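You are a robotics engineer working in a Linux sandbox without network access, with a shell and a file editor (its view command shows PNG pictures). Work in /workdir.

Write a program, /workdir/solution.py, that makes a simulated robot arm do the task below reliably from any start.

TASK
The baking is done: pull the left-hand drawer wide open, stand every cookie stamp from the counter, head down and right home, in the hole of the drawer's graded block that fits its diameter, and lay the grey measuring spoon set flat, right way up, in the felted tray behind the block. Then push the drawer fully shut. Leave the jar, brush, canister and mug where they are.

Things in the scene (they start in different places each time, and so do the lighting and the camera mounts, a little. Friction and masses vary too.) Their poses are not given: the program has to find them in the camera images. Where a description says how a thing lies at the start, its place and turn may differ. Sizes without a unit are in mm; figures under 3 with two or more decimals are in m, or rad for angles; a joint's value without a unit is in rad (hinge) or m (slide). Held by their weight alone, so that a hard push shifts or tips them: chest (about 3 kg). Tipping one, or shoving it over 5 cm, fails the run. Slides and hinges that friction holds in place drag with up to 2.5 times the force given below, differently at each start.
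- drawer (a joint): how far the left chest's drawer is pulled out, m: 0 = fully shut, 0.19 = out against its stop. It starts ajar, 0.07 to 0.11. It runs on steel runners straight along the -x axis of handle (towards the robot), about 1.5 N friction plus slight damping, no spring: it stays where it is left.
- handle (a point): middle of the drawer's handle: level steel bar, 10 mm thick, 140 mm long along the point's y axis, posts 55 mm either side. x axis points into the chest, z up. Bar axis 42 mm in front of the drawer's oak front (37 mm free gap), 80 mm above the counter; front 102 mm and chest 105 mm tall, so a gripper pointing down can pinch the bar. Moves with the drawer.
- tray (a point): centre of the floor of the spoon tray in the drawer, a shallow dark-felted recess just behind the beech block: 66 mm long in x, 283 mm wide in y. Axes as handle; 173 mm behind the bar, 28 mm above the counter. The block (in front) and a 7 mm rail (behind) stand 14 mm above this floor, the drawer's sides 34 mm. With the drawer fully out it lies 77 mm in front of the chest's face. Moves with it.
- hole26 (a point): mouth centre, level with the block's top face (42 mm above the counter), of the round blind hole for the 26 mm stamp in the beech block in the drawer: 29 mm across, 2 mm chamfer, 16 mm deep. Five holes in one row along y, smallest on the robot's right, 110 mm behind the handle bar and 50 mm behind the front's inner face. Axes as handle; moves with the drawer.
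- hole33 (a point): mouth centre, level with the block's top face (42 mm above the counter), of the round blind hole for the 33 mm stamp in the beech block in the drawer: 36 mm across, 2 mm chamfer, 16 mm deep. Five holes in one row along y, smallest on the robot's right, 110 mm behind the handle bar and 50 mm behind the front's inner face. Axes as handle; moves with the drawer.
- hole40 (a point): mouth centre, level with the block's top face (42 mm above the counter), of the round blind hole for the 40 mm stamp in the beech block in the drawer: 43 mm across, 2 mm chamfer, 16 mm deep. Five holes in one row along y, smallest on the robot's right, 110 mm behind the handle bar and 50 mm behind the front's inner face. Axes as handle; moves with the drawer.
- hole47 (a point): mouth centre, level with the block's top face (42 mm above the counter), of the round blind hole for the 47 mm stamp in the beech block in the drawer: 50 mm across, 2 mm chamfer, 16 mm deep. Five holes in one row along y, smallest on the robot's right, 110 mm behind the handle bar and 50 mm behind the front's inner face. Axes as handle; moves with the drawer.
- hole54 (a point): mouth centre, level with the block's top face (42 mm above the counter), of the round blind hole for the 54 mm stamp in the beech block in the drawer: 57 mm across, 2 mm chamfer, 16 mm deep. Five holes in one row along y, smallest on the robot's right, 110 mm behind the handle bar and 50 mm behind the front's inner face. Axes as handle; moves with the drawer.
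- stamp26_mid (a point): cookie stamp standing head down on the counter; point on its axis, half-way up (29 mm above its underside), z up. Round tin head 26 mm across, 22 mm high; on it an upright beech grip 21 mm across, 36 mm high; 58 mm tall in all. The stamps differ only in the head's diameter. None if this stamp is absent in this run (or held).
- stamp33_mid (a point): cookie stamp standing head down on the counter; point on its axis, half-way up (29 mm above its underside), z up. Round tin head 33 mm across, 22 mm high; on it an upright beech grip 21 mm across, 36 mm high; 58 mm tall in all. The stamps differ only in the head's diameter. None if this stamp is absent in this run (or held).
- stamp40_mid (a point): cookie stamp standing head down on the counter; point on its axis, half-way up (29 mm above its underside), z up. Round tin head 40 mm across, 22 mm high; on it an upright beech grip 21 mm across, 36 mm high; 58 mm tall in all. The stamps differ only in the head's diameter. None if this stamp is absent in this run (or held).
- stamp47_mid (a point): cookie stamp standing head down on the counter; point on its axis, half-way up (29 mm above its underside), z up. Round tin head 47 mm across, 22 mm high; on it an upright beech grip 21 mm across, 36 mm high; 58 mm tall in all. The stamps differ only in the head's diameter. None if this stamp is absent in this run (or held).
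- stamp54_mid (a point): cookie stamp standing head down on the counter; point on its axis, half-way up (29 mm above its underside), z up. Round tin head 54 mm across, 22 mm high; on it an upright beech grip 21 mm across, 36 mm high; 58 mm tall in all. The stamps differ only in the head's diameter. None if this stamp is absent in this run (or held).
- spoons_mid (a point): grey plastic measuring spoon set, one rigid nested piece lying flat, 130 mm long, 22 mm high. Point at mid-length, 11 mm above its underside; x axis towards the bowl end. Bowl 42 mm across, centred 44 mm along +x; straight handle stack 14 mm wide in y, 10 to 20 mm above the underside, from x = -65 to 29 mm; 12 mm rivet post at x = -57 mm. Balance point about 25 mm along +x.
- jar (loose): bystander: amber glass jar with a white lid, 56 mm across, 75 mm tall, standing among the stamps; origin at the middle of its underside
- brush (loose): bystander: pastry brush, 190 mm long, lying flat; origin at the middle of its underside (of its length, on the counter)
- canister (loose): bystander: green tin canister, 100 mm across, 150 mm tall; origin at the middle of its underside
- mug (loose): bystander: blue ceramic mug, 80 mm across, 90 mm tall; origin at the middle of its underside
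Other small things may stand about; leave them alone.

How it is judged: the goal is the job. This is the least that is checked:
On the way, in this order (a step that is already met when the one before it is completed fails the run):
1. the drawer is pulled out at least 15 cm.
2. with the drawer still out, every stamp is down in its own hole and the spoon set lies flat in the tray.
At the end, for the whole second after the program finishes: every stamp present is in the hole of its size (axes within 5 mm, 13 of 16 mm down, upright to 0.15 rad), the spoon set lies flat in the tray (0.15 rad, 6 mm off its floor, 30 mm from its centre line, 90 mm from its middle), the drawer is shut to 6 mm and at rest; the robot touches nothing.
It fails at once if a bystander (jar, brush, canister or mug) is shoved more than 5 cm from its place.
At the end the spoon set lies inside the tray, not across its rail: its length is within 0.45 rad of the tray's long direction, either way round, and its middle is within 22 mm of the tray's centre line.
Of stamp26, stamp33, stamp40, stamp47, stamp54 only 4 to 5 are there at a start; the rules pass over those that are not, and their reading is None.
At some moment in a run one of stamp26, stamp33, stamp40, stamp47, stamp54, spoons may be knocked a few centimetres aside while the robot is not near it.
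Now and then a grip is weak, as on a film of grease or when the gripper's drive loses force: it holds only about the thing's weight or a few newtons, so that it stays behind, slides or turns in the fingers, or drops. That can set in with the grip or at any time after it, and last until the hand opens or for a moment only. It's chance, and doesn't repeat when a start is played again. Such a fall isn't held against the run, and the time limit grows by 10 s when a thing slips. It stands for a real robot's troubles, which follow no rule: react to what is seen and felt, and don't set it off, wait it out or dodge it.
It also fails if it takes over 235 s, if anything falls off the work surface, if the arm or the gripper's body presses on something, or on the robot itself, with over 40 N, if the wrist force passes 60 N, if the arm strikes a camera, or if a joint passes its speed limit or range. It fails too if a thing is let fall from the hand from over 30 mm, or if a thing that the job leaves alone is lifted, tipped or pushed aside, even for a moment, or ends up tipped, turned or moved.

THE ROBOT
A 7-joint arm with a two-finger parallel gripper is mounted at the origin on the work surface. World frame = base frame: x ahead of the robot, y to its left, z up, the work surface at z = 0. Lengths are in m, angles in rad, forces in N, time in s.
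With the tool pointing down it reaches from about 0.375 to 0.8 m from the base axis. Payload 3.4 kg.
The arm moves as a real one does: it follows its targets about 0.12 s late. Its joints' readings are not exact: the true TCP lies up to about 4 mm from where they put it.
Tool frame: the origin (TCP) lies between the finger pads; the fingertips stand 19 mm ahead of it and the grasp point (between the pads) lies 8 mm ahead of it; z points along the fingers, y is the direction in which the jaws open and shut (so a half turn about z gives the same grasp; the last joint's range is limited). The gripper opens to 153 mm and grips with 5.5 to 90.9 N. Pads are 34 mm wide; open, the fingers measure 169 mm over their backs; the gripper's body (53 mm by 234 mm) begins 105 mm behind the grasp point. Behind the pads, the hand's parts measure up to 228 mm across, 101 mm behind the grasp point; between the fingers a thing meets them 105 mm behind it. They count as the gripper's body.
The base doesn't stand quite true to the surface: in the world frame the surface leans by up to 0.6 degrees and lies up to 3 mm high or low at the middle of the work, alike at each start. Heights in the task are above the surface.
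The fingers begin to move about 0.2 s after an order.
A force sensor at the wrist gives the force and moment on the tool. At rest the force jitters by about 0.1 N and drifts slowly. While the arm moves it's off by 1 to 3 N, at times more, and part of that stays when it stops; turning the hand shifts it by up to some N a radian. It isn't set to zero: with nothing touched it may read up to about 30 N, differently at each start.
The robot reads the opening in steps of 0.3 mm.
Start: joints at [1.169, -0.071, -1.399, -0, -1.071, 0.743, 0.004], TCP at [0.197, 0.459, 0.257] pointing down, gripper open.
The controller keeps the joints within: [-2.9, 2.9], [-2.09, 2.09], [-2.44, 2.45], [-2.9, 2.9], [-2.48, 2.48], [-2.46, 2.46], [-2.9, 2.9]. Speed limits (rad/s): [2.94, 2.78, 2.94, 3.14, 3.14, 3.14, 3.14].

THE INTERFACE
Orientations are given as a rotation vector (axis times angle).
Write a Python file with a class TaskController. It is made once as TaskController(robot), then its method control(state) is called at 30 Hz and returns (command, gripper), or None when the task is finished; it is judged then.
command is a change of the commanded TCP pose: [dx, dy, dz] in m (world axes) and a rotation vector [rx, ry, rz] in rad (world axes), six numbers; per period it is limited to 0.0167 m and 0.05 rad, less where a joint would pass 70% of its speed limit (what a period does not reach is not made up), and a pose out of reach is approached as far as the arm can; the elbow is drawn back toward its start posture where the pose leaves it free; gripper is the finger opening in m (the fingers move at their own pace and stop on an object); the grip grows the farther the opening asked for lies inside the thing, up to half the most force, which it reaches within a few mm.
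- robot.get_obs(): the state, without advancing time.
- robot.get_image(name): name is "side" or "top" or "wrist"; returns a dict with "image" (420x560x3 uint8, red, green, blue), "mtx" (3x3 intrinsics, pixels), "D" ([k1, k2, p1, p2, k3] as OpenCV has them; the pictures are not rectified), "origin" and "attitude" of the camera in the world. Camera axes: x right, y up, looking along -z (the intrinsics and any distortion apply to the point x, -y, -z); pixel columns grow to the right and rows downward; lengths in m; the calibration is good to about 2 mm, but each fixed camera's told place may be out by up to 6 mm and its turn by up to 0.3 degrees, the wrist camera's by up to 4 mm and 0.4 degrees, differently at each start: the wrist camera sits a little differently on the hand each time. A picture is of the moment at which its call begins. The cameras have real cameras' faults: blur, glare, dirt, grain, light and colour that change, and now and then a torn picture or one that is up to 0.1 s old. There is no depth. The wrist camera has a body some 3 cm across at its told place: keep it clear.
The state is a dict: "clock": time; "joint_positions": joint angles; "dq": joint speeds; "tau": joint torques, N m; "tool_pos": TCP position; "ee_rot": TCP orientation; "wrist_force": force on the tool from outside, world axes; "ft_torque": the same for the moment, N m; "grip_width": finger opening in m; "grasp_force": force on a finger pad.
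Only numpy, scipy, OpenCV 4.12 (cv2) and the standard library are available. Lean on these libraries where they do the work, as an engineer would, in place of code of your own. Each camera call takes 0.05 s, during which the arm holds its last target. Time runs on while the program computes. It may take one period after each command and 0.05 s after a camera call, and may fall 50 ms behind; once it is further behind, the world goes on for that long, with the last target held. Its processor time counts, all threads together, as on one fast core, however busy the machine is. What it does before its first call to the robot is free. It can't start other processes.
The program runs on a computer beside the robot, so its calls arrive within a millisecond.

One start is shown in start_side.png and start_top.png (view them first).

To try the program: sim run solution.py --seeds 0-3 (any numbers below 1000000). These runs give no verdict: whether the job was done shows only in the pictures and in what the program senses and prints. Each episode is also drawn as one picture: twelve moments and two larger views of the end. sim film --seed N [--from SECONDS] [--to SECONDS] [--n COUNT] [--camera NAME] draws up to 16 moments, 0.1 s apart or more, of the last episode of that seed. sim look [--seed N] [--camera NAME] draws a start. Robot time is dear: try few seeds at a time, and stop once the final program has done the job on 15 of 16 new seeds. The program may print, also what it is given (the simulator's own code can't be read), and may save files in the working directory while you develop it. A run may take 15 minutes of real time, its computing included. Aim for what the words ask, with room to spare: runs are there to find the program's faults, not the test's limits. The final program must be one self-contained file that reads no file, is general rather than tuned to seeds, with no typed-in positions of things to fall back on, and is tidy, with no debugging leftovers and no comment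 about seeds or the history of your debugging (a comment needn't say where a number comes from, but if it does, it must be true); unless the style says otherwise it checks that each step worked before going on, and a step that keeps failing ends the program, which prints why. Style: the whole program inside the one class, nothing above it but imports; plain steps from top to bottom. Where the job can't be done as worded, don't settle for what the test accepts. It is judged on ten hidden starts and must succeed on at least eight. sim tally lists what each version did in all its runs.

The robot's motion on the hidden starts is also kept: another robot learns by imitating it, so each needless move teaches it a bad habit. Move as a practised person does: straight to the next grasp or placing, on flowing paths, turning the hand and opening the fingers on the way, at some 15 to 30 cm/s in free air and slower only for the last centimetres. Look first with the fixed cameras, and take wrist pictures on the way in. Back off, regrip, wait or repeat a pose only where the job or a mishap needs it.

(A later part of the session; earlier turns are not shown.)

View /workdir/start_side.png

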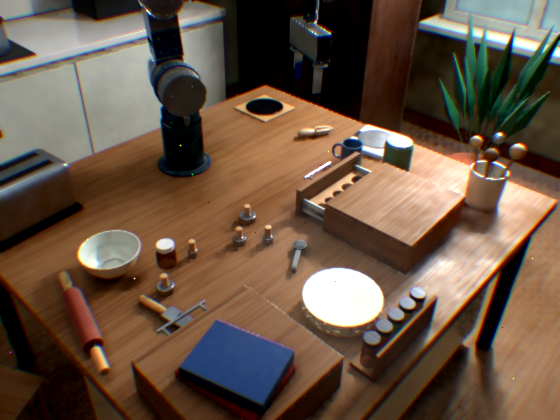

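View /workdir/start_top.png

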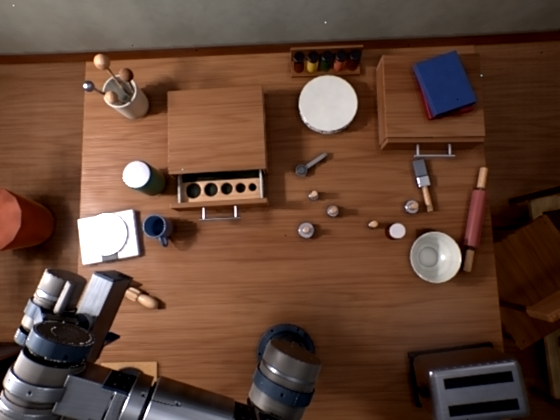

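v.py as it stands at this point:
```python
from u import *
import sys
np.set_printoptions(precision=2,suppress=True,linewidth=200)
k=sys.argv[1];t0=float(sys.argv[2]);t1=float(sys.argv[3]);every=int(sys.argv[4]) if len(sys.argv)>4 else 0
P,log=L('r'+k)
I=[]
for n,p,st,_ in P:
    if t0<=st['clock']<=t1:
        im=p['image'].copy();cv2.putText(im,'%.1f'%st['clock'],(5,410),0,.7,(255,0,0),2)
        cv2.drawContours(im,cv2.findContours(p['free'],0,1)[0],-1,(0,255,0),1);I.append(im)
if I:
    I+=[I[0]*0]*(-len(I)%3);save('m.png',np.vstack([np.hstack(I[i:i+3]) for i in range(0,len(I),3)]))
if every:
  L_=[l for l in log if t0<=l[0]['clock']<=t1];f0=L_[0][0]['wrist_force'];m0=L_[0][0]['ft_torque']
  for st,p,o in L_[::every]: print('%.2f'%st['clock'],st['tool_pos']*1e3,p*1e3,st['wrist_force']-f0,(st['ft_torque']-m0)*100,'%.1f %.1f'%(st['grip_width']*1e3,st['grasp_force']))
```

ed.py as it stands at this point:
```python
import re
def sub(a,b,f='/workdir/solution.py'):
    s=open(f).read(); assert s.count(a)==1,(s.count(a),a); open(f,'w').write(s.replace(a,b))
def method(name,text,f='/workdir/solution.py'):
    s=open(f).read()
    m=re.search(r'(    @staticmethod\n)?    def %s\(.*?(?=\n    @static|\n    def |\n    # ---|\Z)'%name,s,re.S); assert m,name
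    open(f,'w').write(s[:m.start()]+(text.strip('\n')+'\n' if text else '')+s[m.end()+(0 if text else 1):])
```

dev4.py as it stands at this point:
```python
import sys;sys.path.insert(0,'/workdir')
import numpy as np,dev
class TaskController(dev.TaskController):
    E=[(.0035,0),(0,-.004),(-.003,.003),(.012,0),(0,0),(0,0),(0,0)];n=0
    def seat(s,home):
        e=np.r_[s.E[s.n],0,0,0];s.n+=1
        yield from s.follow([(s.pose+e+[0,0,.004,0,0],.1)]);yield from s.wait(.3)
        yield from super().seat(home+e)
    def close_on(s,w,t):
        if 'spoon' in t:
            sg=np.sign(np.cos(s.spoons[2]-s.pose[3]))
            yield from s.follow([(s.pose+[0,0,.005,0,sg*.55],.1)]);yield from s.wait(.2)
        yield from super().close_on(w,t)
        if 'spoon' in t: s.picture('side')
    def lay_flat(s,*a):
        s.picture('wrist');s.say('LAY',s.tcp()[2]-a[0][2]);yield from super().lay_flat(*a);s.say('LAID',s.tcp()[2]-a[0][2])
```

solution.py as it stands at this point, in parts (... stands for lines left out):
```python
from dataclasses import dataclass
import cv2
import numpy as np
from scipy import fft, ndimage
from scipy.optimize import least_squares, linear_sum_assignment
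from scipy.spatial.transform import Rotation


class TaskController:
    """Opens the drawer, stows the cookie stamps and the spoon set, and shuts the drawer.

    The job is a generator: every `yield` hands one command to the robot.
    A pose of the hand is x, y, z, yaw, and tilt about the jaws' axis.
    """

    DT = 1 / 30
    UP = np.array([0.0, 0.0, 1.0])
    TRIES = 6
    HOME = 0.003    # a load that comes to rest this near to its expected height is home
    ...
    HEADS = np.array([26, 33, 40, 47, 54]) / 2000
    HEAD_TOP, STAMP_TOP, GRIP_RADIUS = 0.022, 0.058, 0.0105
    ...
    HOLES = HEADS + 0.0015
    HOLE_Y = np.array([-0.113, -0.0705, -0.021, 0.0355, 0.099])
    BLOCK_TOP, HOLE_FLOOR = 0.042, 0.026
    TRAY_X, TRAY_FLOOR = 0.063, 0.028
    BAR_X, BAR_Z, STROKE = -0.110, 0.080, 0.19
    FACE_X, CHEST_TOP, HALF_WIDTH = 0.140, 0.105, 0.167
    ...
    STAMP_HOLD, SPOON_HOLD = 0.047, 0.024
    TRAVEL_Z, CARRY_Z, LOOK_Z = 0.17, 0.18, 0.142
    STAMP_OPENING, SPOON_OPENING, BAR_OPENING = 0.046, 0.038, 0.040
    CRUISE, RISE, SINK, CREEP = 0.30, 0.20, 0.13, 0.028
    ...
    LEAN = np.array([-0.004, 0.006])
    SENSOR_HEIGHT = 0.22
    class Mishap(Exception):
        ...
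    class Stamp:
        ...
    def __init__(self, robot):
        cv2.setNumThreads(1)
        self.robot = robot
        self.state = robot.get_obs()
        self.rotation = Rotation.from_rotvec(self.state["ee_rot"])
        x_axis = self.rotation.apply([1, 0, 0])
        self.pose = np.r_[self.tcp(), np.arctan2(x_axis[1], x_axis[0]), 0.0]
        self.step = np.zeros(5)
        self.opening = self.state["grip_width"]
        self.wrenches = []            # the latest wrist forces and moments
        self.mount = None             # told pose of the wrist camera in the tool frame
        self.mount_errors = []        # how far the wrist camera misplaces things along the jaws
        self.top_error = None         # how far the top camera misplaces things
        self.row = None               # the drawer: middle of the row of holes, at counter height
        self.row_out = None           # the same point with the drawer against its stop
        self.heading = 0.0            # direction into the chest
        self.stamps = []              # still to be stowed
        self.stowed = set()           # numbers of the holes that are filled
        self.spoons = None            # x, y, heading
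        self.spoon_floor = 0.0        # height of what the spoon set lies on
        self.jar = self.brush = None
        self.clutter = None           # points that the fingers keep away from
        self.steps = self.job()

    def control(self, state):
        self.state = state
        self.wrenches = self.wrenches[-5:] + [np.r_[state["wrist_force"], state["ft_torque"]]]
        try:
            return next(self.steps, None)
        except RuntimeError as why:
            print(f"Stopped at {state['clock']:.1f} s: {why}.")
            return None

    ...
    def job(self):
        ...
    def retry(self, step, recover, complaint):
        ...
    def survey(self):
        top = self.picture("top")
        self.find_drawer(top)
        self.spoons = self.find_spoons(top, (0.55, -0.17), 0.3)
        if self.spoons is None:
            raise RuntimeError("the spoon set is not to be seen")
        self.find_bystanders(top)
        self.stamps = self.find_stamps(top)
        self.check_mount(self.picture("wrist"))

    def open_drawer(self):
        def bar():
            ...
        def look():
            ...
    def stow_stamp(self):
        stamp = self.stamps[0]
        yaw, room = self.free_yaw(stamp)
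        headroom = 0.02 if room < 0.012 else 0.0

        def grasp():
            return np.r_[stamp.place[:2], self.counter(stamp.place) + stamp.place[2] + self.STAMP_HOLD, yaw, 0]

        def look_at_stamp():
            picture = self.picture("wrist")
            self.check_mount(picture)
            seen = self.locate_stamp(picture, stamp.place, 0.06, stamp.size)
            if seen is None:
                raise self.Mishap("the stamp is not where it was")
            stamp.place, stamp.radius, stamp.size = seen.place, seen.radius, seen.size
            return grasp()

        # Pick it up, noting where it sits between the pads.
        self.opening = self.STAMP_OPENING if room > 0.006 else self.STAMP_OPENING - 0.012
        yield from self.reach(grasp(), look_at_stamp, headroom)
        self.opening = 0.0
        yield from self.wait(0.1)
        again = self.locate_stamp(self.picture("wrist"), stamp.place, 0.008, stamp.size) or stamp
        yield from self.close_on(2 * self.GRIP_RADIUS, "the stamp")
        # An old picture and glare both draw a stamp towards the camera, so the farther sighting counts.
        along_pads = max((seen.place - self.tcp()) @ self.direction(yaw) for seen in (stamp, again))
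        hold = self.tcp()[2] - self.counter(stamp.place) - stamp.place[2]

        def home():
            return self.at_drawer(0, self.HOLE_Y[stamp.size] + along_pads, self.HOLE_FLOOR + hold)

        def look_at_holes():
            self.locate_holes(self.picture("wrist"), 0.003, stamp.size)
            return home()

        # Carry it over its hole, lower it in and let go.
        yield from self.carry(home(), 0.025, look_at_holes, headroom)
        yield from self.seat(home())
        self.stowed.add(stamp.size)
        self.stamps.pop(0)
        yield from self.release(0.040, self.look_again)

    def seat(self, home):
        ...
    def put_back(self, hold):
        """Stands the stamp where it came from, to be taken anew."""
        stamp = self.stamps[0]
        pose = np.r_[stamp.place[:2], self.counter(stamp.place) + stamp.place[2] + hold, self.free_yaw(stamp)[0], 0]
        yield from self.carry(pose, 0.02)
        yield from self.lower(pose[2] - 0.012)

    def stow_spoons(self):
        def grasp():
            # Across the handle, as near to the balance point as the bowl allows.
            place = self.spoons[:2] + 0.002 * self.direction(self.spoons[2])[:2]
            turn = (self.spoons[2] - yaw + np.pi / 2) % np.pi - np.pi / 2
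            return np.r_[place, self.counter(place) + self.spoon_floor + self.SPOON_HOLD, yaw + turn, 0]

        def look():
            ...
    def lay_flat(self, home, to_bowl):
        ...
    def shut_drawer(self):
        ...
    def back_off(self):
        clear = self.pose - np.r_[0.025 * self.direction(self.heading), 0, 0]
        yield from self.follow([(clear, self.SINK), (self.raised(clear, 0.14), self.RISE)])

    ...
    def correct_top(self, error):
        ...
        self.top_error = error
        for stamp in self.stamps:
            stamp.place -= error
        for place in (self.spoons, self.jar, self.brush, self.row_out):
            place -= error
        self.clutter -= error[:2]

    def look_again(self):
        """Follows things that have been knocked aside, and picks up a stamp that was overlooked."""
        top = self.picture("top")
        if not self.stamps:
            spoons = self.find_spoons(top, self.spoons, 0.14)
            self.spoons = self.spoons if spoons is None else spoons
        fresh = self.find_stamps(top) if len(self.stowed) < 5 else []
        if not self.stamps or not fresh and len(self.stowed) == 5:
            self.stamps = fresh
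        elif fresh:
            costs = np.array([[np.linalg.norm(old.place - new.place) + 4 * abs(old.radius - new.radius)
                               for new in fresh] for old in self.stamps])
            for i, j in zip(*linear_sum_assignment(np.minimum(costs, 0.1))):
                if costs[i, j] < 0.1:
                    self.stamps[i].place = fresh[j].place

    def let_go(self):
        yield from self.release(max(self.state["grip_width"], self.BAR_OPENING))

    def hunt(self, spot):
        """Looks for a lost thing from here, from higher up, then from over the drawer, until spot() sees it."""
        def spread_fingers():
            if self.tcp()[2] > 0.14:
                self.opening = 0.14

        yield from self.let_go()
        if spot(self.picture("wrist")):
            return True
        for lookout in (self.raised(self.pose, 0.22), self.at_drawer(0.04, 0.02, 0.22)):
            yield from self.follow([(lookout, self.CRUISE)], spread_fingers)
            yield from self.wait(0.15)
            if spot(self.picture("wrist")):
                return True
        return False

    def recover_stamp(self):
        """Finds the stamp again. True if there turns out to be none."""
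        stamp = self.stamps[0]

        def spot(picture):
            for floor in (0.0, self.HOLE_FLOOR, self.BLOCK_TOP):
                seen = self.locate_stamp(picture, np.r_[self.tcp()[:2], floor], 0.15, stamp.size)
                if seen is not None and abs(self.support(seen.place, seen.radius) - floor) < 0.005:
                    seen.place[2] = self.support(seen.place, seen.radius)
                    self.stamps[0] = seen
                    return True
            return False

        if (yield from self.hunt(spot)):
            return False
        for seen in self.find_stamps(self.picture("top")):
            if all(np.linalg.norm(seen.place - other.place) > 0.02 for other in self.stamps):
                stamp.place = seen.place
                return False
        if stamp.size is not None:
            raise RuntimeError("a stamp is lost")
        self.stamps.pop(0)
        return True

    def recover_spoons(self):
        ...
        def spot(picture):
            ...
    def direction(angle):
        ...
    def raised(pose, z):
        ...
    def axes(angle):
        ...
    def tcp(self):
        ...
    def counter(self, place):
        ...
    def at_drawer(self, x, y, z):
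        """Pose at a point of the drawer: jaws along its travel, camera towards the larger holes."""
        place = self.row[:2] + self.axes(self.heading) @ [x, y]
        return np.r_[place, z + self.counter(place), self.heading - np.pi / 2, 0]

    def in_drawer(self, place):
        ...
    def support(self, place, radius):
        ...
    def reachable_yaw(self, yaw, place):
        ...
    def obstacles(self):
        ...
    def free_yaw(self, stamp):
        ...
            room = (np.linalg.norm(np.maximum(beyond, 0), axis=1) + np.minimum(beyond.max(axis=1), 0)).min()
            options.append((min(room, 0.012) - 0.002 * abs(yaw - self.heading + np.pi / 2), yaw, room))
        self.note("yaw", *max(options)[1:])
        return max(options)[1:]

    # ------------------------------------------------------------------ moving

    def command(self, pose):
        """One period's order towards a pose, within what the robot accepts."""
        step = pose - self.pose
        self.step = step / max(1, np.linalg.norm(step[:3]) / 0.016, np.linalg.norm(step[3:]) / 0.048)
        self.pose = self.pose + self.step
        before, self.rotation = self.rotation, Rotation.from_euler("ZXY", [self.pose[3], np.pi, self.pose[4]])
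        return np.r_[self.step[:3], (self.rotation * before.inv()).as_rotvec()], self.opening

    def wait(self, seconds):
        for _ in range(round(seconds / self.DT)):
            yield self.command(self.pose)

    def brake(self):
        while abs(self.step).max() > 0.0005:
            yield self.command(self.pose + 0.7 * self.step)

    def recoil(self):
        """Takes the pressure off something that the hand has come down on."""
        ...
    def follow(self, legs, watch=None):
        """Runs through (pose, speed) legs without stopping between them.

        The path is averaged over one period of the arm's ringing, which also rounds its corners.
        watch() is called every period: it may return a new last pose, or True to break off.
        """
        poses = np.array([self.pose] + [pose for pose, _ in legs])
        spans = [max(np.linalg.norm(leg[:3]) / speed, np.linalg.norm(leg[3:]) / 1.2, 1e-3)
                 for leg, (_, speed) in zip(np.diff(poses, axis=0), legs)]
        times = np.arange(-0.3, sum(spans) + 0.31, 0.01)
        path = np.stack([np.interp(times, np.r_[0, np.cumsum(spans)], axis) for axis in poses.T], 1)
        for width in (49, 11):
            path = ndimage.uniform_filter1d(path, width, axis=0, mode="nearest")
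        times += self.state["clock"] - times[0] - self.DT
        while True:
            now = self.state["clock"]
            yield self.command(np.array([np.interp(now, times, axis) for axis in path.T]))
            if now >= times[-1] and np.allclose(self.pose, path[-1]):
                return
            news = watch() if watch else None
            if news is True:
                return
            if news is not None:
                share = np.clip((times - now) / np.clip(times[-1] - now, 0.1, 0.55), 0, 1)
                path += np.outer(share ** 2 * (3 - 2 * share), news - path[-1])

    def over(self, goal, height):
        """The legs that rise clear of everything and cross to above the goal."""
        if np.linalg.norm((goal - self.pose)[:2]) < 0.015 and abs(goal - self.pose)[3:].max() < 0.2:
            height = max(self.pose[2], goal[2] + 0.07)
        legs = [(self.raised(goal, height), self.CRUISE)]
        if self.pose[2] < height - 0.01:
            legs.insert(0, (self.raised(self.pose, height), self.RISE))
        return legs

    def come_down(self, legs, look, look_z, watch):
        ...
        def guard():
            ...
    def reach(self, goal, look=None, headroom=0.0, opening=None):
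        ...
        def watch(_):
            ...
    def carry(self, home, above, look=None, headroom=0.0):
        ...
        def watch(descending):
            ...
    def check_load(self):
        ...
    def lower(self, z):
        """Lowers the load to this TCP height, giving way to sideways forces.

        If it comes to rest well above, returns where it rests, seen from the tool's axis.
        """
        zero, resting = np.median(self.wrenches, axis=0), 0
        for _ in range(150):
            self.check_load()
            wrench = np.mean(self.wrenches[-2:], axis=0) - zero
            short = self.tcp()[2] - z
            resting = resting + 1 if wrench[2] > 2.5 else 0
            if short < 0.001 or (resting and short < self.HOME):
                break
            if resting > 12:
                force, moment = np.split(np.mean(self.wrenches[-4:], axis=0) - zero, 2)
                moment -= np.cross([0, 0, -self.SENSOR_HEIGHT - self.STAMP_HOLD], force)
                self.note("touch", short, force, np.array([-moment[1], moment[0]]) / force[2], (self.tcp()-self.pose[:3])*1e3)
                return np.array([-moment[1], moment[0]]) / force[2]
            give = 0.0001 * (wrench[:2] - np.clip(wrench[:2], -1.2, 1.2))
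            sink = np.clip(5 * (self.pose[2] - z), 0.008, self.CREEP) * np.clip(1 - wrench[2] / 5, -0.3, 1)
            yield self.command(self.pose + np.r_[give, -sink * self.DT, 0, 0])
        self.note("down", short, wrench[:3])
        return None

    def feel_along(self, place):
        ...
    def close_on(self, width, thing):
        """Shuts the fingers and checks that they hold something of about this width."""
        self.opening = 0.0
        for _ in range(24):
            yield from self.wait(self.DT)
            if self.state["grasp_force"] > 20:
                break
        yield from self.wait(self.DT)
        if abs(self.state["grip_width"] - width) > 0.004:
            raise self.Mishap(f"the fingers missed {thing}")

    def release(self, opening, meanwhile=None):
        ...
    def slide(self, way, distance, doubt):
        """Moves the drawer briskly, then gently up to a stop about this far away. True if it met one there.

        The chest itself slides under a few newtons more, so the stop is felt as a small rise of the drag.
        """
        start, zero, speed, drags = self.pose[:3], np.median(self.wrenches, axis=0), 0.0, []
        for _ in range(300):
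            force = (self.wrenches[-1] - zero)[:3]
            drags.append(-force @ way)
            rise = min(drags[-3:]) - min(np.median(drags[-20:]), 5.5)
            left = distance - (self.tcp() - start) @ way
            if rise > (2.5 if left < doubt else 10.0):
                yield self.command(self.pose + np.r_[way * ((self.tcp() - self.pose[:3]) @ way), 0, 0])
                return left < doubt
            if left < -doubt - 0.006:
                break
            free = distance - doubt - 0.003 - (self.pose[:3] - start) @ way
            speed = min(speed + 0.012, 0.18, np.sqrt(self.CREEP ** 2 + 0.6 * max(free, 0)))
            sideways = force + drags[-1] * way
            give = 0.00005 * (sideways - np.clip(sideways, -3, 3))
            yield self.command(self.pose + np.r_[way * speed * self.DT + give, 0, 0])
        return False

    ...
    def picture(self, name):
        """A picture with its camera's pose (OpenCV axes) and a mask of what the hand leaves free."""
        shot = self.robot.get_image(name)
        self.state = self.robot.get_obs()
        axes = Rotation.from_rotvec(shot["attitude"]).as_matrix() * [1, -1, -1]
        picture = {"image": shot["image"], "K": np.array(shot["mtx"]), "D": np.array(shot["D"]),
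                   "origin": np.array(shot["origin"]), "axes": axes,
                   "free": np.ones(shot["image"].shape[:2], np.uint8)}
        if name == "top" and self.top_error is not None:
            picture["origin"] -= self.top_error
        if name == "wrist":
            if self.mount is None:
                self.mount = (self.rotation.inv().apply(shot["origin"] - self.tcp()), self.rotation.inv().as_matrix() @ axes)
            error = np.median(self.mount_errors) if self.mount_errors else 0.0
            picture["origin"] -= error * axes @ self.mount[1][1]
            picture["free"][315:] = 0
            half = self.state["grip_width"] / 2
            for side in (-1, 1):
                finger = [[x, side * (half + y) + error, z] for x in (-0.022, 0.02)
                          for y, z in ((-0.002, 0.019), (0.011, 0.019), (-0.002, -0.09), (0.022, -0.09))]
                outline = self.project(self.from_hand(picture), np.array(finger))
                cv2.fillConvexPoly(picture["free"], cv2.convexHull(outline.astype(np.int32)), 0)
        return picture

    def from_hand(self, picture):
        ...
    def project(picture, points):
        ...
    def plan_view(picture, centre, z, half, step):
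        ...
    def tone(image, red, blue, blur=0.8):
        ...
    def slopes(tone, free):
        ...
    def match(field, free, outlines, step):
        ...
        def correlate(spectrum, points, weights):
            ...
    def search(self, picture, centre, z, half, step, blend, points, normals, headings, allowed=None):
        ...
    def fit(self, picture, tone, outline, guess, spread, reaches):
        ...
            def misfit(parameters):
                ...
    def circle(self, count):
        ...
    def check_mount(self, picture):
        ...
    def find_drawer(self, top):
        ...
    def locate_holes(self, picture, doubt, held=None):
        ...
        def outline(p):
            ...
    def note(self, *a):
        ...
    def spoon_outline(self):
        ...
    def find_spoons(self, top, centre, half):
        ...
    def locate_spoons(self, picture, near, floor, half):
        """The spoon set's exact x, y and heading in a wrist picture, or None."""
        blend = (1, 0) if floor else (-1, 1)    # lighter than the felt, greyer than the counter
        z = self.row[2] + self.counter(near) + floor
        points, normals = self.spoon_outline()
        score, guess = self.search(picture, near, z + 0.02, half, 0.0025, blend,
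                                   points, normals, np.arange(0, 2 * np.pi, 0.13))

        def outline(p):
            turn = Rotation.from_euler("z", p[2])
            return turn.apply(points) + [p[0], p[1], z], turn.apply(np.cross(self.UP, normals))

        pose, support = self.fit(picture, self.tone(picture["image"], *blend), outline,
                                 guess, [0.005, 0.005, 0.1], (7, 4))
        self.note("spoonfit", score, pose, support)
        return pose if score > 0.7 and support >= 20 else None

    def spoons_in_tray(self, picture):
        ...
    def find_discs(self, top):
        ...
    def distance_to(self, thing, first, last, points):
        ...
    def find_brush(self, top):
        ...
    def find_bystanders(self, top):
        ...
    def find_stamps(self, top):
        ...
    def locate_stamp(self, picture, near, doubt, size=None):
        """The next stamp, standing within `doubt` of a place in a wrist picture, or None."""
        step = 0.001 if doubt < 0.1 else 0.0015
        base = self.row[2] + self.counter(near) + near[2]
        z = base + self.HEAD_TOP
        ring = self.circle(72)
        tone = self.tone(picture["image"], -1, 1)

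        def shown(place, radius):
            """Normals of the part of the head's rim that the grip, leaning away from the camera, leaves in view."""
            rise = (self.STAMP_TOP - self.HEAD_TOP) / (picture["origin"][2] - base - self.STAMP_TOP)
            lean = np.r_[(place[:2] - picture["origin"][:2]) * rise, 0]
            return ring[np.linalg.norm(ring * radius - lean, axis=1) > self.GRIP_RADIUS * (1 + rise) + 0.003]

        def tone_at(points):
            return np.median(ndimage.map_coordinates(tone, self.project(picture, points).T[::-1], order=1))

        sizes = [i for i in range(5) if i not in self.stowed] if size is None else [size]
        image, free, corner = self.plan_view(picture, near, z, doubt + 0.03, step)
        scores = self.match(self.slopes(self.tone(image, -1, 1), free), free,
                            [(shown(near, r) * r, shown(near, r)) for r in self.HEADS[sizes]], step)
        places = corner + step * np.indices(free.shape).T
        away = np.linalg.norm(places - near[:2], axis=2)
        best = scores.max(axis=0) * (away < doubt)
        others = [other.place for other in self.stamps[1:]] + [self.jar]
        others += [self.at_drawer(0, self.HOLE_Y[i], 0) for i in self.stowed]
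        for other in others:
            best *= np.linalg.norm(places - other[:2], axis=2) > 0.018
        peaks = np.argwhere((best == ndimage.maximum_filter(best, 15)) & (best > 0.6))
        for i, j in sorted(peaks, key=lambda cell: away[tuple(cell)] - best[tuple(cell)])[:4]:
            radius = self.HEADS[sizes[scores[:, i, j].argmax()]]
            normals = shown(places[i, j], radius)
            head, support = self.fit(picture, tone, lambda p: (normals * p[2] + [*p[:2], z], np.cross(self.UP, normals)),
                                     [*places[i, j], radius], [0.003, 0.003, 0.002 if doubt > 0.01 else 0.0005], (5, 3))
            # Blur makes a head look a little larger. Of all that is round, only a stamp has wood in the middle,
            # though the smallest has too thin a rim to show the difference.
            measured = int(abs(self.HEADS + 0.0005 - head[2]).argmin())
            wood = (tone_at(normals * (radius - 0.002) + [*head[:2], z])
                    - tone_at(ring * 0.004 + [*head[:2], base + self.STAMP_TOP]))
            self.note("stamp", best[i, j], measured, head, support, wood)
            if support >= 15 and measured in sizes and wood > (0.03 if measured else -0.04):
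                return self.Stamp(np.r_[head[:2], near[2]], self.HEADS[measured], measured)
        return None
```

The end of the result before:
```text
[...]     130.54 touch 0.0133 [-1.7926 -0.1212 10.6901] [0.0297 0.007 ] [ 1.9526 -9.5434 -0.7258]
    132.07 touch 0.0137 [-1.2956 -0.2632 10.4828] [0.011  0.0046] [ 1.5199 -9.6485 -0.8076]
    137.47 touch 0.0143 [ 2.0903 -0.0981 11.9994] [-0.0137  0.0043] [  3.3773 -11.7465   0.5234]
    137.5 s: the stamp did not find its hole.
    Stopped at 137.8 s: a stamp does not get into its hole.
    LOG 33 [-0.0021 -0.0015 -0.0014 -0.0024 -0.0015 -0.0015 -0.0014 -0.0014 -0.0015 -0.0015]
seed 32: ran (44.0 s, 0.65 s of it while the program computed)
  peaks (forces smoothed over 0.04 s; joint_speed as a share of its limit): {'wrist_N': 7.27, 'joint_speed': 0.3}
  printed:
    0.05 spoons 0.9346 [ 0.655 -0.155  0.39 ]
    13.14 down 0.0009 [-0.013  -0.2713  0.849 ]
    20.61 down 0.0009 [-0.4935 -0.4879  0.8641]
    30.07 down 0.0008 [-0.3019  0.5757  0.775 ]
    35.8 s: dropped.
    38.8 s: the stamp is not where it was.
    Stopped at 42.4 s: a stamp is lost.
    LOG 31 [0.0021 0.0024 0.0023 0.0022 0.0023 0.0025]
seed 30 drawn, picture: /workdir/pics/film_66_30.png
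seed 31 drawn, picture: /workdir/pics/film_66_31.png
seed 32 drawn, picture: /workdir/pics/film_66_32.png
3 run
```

```bash
cd /workdir; awk '/^seed 32: /,/LOG/' o5.txt | tail -22; python3 v.py 31 35 45
```

View /workdir/m.png

View /workdir/pics/film_63_29.png

```text
    37.35 stamp 0.9041 3 [ 0.4875 -0.2242  0.0237] 27 -0.3082
    37.35 stamp 0.6398 3 [ 0.4675 -0.2319  0.0241] 21 0.132
    37.35 yaw -2.5126 0.0075
    38.80 stamp 0.8354 3 [ 0.488  -0.2232  0.0245] 33 -0.3442
    38.8 s: the stamp is not where it was.
    39.12 stamp 0.8942 3 [ 0.4884 -0.2231  0.0248] 34 -0.3277
    39.12 stamp 0.8112 4 [ 0.3991 -0.2663  0.0285] 25 -0.0007
    39.12 stamp 0.8906 3 [ 0.4907 -0.2203  0.0225] 43 -0.3428
    39.12 stamp 0.7513 2 [ 0.4911 -0.2192  0.0211] 38 -0.4246
    40.18 stamp 0.8865 3 [ 0.4879 -0.2231  0.0244] 36 -0.3148
    40.18 stamp 0.8019 3 [ 0.49   -0.2208  0.0228] 37 -0.3546
    40.18 stamp 0.6464 4 [ 0.4109 -0.2561  0.0278] 54 -0.0018
    40.18 stamp 0.7454 2 [ 0.4915 -0.2193  0.0218] 36 -0.3951
    40.18 stamp 0.6546 4 [ 0.4147 -0.2538  0.0267] 44 -0.0034
    42.44 stamp 0.9647 2 [0.5449 0.2066 0.0221] 72 -0.149
    42.44 stamp 0.8985 4 [0.5469 0.2723 0.0264] 72 -0.0009
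    42.44 stamp 0.9869 3 [0.5488 0.271  0.0245] 72 -0.0072
    42.44 stamp 0.7945 2 [0.5469 0.2099 0.0207] 72 -0.2964
    42.44 stamp 0.9892 3 [0.55   0.2703 0.0234] 72 -0.0261
    42.44 stamp 0.7381 2 [0.5482 0.2119 0.0198] 72 -0.3537
    Stopped at 42.4 s: a stamp is lost.
    LOG 31 [0.0021 0.0024 0.0023 0.0022 0.0023 0.0025]
```

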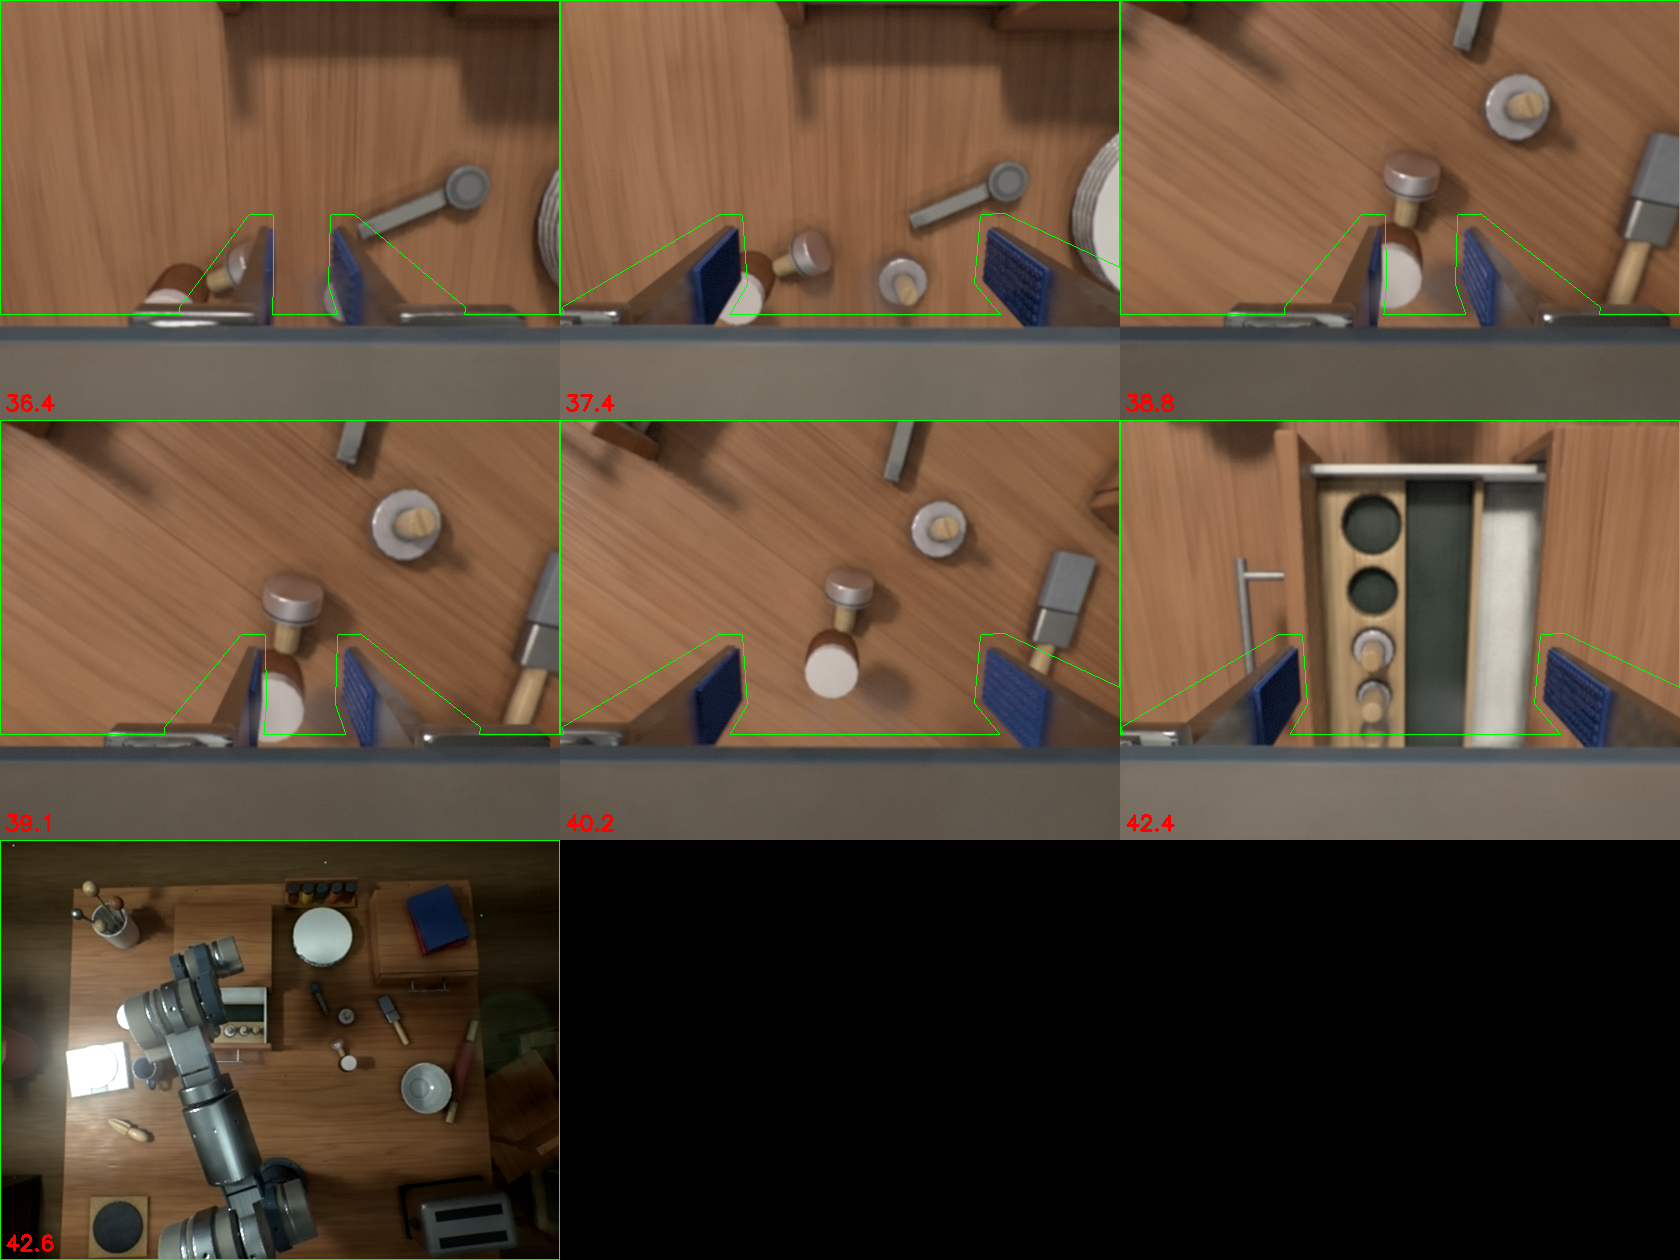

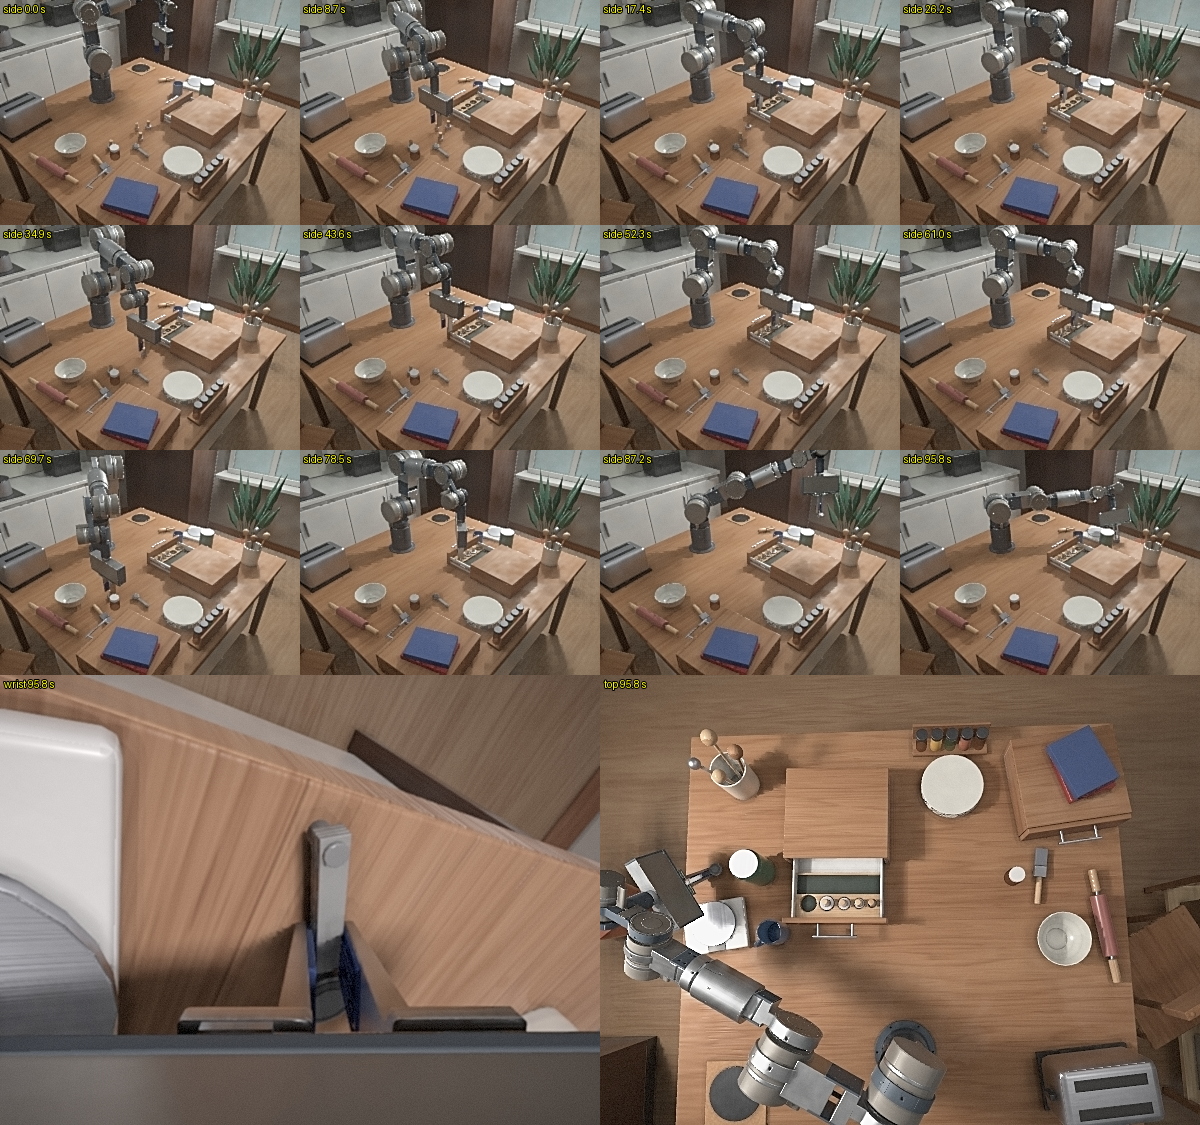

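```bash
cd /workdir; python3 - <<'E'
from ed import *
sub('A pose of the hand is x, y, z, yaw, and tilt about the jaws\' axis.','The hand always points down, so its pose is x, y, z and yaw.')
sub('''        self.rotation = Rotation.from_rotvec(self.state["ee_rot"])
        x_axis = self.rotation.apply([1, 0, 0])
        self.pose = np.r_[self.tcp(), np.arctan2(x_axis[1], x_axis[0]), 0.0]
        self.step = np.zeros(5)
''','''        x_axis = Rotation.from_rotvec(self.state["ee_rot"]).apply([1, 0, 0])
        self.pose = np.r_[self.tcp(), np.arctan2(x_axis[1], x_axis[0])]   # as commanded
        self.step = np.zeros(4)       # the latest change of it
''')
sub('''        try:
            return next(self.steps, None)
''','''        try:
            if np.linalg.norm(self.tcp() - self.pose[:3]) > 0.08:
                raise RuntimeError("the arm does not follow its commands")
            return next(self.steps, None)
''')
method('command','''
    def command(self, pose):
        """One period's order towards a pose, within what the robot accepts."""
        step = pose - self.pose
        self.step = step / max(1, np.linalg.norm(step[:3]) / 0.016, abs(step[3]) / 0.048)
        self.pose = self.pose + self.step
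        return np.r_[self.step[:3], 0, 0, self.step[3]], self.opening

    def resync(self):
        """With the arm at rest: takes over its position if a part of a command has gone missing."""
        if np.linalg.norm(self.tcp() - self.pose[:3]) > 0.004:
            self.pose = np.r_[self.tcp(), self.pose[3]]
''')
s=open('solution.py').read()
for a,b in [(', yaw, 0]',', yaw]'),('self.free_yaw(stamp)[0], 0]','self.free_yaw(stamp)[0]]'),('yaw + turn, 0]','yaw + turn]'),
 ('self.direction(self.heading), 0, 0]','self.direction(self.heading), 0]'),('self.heading - np.pi / 2, 0]','self.heading - np.pi / 2]'),
 ('-sink * self.DT, 0, 0]','-sink * self.DT, 0]'),('@ way), 0, 0]','@ way), 0]'),('+ give, 0, 0]','+ give, 0]'),
 ('np.linalg.norm(leg[3:]) / 1.2','abs(leg[3]) / 1.2'),('abs(goal - self.pose)[3:].max() < 0.2','abs(goal[3] - self.pose[3]) < 0.2'),
 ('pose[3:]]','pose[3]]'),('home[3:]]','home[3]]'),
 ('''                self.mount = (self.rotation.inv().apply(shot["origin"] - self.tcp()), self.rotation.inv().as_matrix() @ axes)
''','''                to_tool = Rotation.from_rotvec(self.state["ee_rot"]).as_matrix().T
                self.mount = (to_tool @ (picture["origin"] - self.tcp()), to_tool @ axes)
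'''),
 ('np.clip(1 - wrench[2] / 5, -0.3, 1)','np.clip(1 - wrench[2] / 5, -0.5, 1)'),
 ('score > 0.7 and support >= 20','score > 0.78 and support >= 20'),
 ('(best > 0.6))','(best > 0.7))'),
 ('"a stamp is lost"','"a stamp has fallen over or is lost"'),
 ('''        yield from self.wait(self.DT)
        if abs(self.state["grip_width"] - width)''','''        yield from self.wait(self.DT)
        self.resync()
        if abs(self.state["grip_width"] - width)'''),
 ('''        if spot(self.picture("wrist")):
            return True
        for lookout''','''        if spot(self.picture("wrist")):
            return True
        for lookout'''),
 ]:
    assert a in s,a; s=s.replace(a,b)
open('solution.py','w').write(s)
method('let_go','''
    def let_go(self):
        yield from self.release(max(self.state["grip_width"], self.BAR_OPENING))
        yield from self.wait(0.15)
        self.resync()
''')
method('look_again','''
    def look_again(self):
        """Follows things that have been knocked aside, and notes a stamp that was overlooked."""
        top = self.picture("top")
        if len(self.stowed) == 5:
            self.stamps = []
        elif not self.stamps:
            self.stamps = self.find_stamps(top)
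        else:
            fresh = self.find_stamps(top)
            costs = np.array([[np.linalg.norm(old.place - new.place) + 4 * abs(old.radius - new.radius)
                               for new in fresh] for old in self.stamps])
            for i, j in zip(*linear_sum_assignment(np.minimum(costs, 0.1))):
                if costs[i, j] < 0.1:
                    self.stamps[i].place = fresh[j].place
''')
sub('''        top = self.picture("top")
        if len(self.stowed) == 5:
''','''        top = self.picture("top")
        if len(self.stamps) <= 1:
            spoons = self.find_spoons(top, self.spoons, 0.14)
            self.spoons = self.spoons if spoons is None else spoons
        if len(self.stowed) == 5:
''')
sub('if len(self.stamps) <= 1:','if not self.stamps:')
E
cat > dev4.py <<'E'
import sys;sys.path.insert(0,'/workdir')
import numpy as np,dev
class TaskController(dev.TaskController):
    def survey(s):
        super().survey();s.others=s.stamps;s.stamps=[]
    def retry(s,step,*a):
        yield from super().retry(step,*a);s.stowed={0,1,2,3}
    first=True
    def carry(s,home,*a):
        if s.first:
            s.first=False
            tail=np.sign(np.cos(s.spoons[2]-s.pose[3]))
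            p=s.at_drawer(.063,-.147-tail*.05,.062+.024+.004)
            yield from super().carry(p,.004)
            s.opening=.0133;yield from s.wait(.4)
            yield from s.follow([(p-[0,0,.03,0],.02)]);s.picture('side');s.say('F',s.state['grasp_force']);s.opening=0;yield from s.wait(.4)
        yield from super().carry(home,*a)
    def lay_flat(s,*a):
        s.picture('wrist');s.say('LAY',s.tcp()[2]-a[0][2]);yield from super().lay_flat(*a);s.say('LAID',s.tcp()[2]-a[0][2])
E
sim run dev4.py --seeds 28-29 | grep -v " drawer 0\|CLOSE\| holes\| yaw\| stamp 0\|brush"; python3 v.py 29 12 13.7 3
```

```text
seed 28: ran (29.74 s, 0.14 s of it while the program computed)
  peaks (forces smoothed over 0.04 s; joint_speed as a share of its limit): {'wrist_N': 18.85, 'joint_speed': 0.28}
  printed:
    0.05 spoons 0.9186 [ 0.691 -0.11   0.26 ]
    7.99 spoonfit 0.8962 [ 0.6961 -0.117   0.28  ] 54
    15.28 F 24.5534
    21.77 touch 0.0101 [-0.2186  1.1595  4.6022] [0.0225 0.0173] [1.2084 0.3163 0.0426]
    21.82 LAY 0.0102
    22.43 LAID 0.0069
    22.77 tray 0.7816 [ 0.0575 -0.0083]
    27.38 pushed 0.193
    Done: 4 stamps and the spoon set are in the shut drawer.
    LOG 35 [0.0027]
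seed 29: ran (28.08 s, 0.15 s of it while the program computed)
  peaks (forces smoothed over 0.04 s; joint_speed as a share of its limit): {'wrist_N': 17.04, 'joint_speed': 0.3}
  printed:
    0.05 spoons 0.9191 [ 0.64  -0.248  2.99 ]
    8.50 spoonfit 0.9573 [ 0.6406 -0.2526  3.0491] 45
    16.12 F 24.5671
    20.15 touch 0.0106 [ 0.0179 -1.7283  6.4894] [ 0.004  -0.0139] [ 0.9647  0.4684 -1.3022]
    20.20 LAY 0.0108
    20.83 LAID 0.0071
    21.18 tray 0.9008 [0.0609 0.006 ]
    25.72 pushed 0.1925
    Done: 4 stamps and the spoon set are in the shut drawer.
    LOG 34 [0.0007]
seed 28 drawn, picture: /workdir/pics/film_68_28.png
seed 29 drawn, picture: /workdir/pics/film_68_29.png
2 run
12.00 [480.54  60.41 178.2 ] [481.39  78.78 171.64] [0. 0. 0.] [0. 0. 0.] 20.2 45.4
12.10 [480.12  79.04 173.56] [480.91  90.47 163.71] [ 0.91  0.24 -1.23] [-0.66  0.77  2.2 ] 20.2 45.4
12.20 [480.02  91.1  165.64] [480.67  96.04 153.13] [ 0.73 -0.57  0.37] [ 0.18 -0.54  1.81] 20.2 45.4
12.30 [480.2   96.43 154.52] [480.64  96.86 140.49] [ 1.31 -0.35  0.46] [-1.91 -0.64  1.21] 20.2 45.4
12.45 [479.14  96.5  134.85] [480.62  96.83 122.81] [ 1.41 -2.56 -0.4 ] [-9.43 -2.77  2.06] 20.2 45.4
12.55 [479.96  96.26 124.42] [480.55  96.72 113.54] [ 2.5  -2.12 -0.35] [-8.47 -5.53  0.26] 20.2 45.4
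12.65 [479.94  96.15 113.89] [480.46  96.58 106.34] [ 1.94 -2.55 -1.27] [-10.76   0.49   0.71] 20.2 45.4
12.75 [479.54  96.07 106.14] [480.38  96.45 101.22] [ 1.34 -1.45 -0.75] [-10.31   1.13   1.49] 20.2 45.4
12.85 [480.01  96.17 101.42] [480.32  96.35  97.93] [ 1.6  -1.89 -0.93] [-10.29  -0.82   0.72] 20.2 45.4
12.95 [480.53  96.27  98.54] [480.31  96.34  95.13] [ 1.56 -1.75 -0.62] [-9.5  -0.67  1.  ] 20.2 45.4
13.05 [480.93  96.35  96.12] [480.31  96.34  92.44] [ 0.96 -1.16 -1.24] [-9.56  0.33  1.07] 20.2 45.4
13.15 [480.91  96.35  93.37] [480.31  96.34  89.66] [ 1.3  -1.59 -0.6 ] [-10.4   -0.58   1.43] 20.2 45.4
13.25 [480.68  96.3   90.33] [480.31  96.34  86.96] [ 1.2  -1.82 -0.66] [-10.04  -1.13   0.87] 20.2 45.4
13.35 [480.45  96.26  87.37] [480.31  96.34  84.35] [ 1.07 -1.25 -0.09] [-0.36  4.23  0.08] 20.2 45.4
13.45 [480.33  96.24  84.67] [480.31  96.34  81.75] [ 0.79 -0.86 -1.14] [ 5.28  8.77 -0.24] 20.2 45.4
13.55 [480.39  96.26  82.11] [480.31  96.34  78.98] [ 1.56 -0.83 -0.3 ] [14.98 13.31  0.71] 20.2 45.4
13.65 [480.41  96.33  79.4 ] [480.31  96.34  76.56] [ 1.24 -1.17 -1.46] [11.38 10.61  0.43] 20.2 45.4
```

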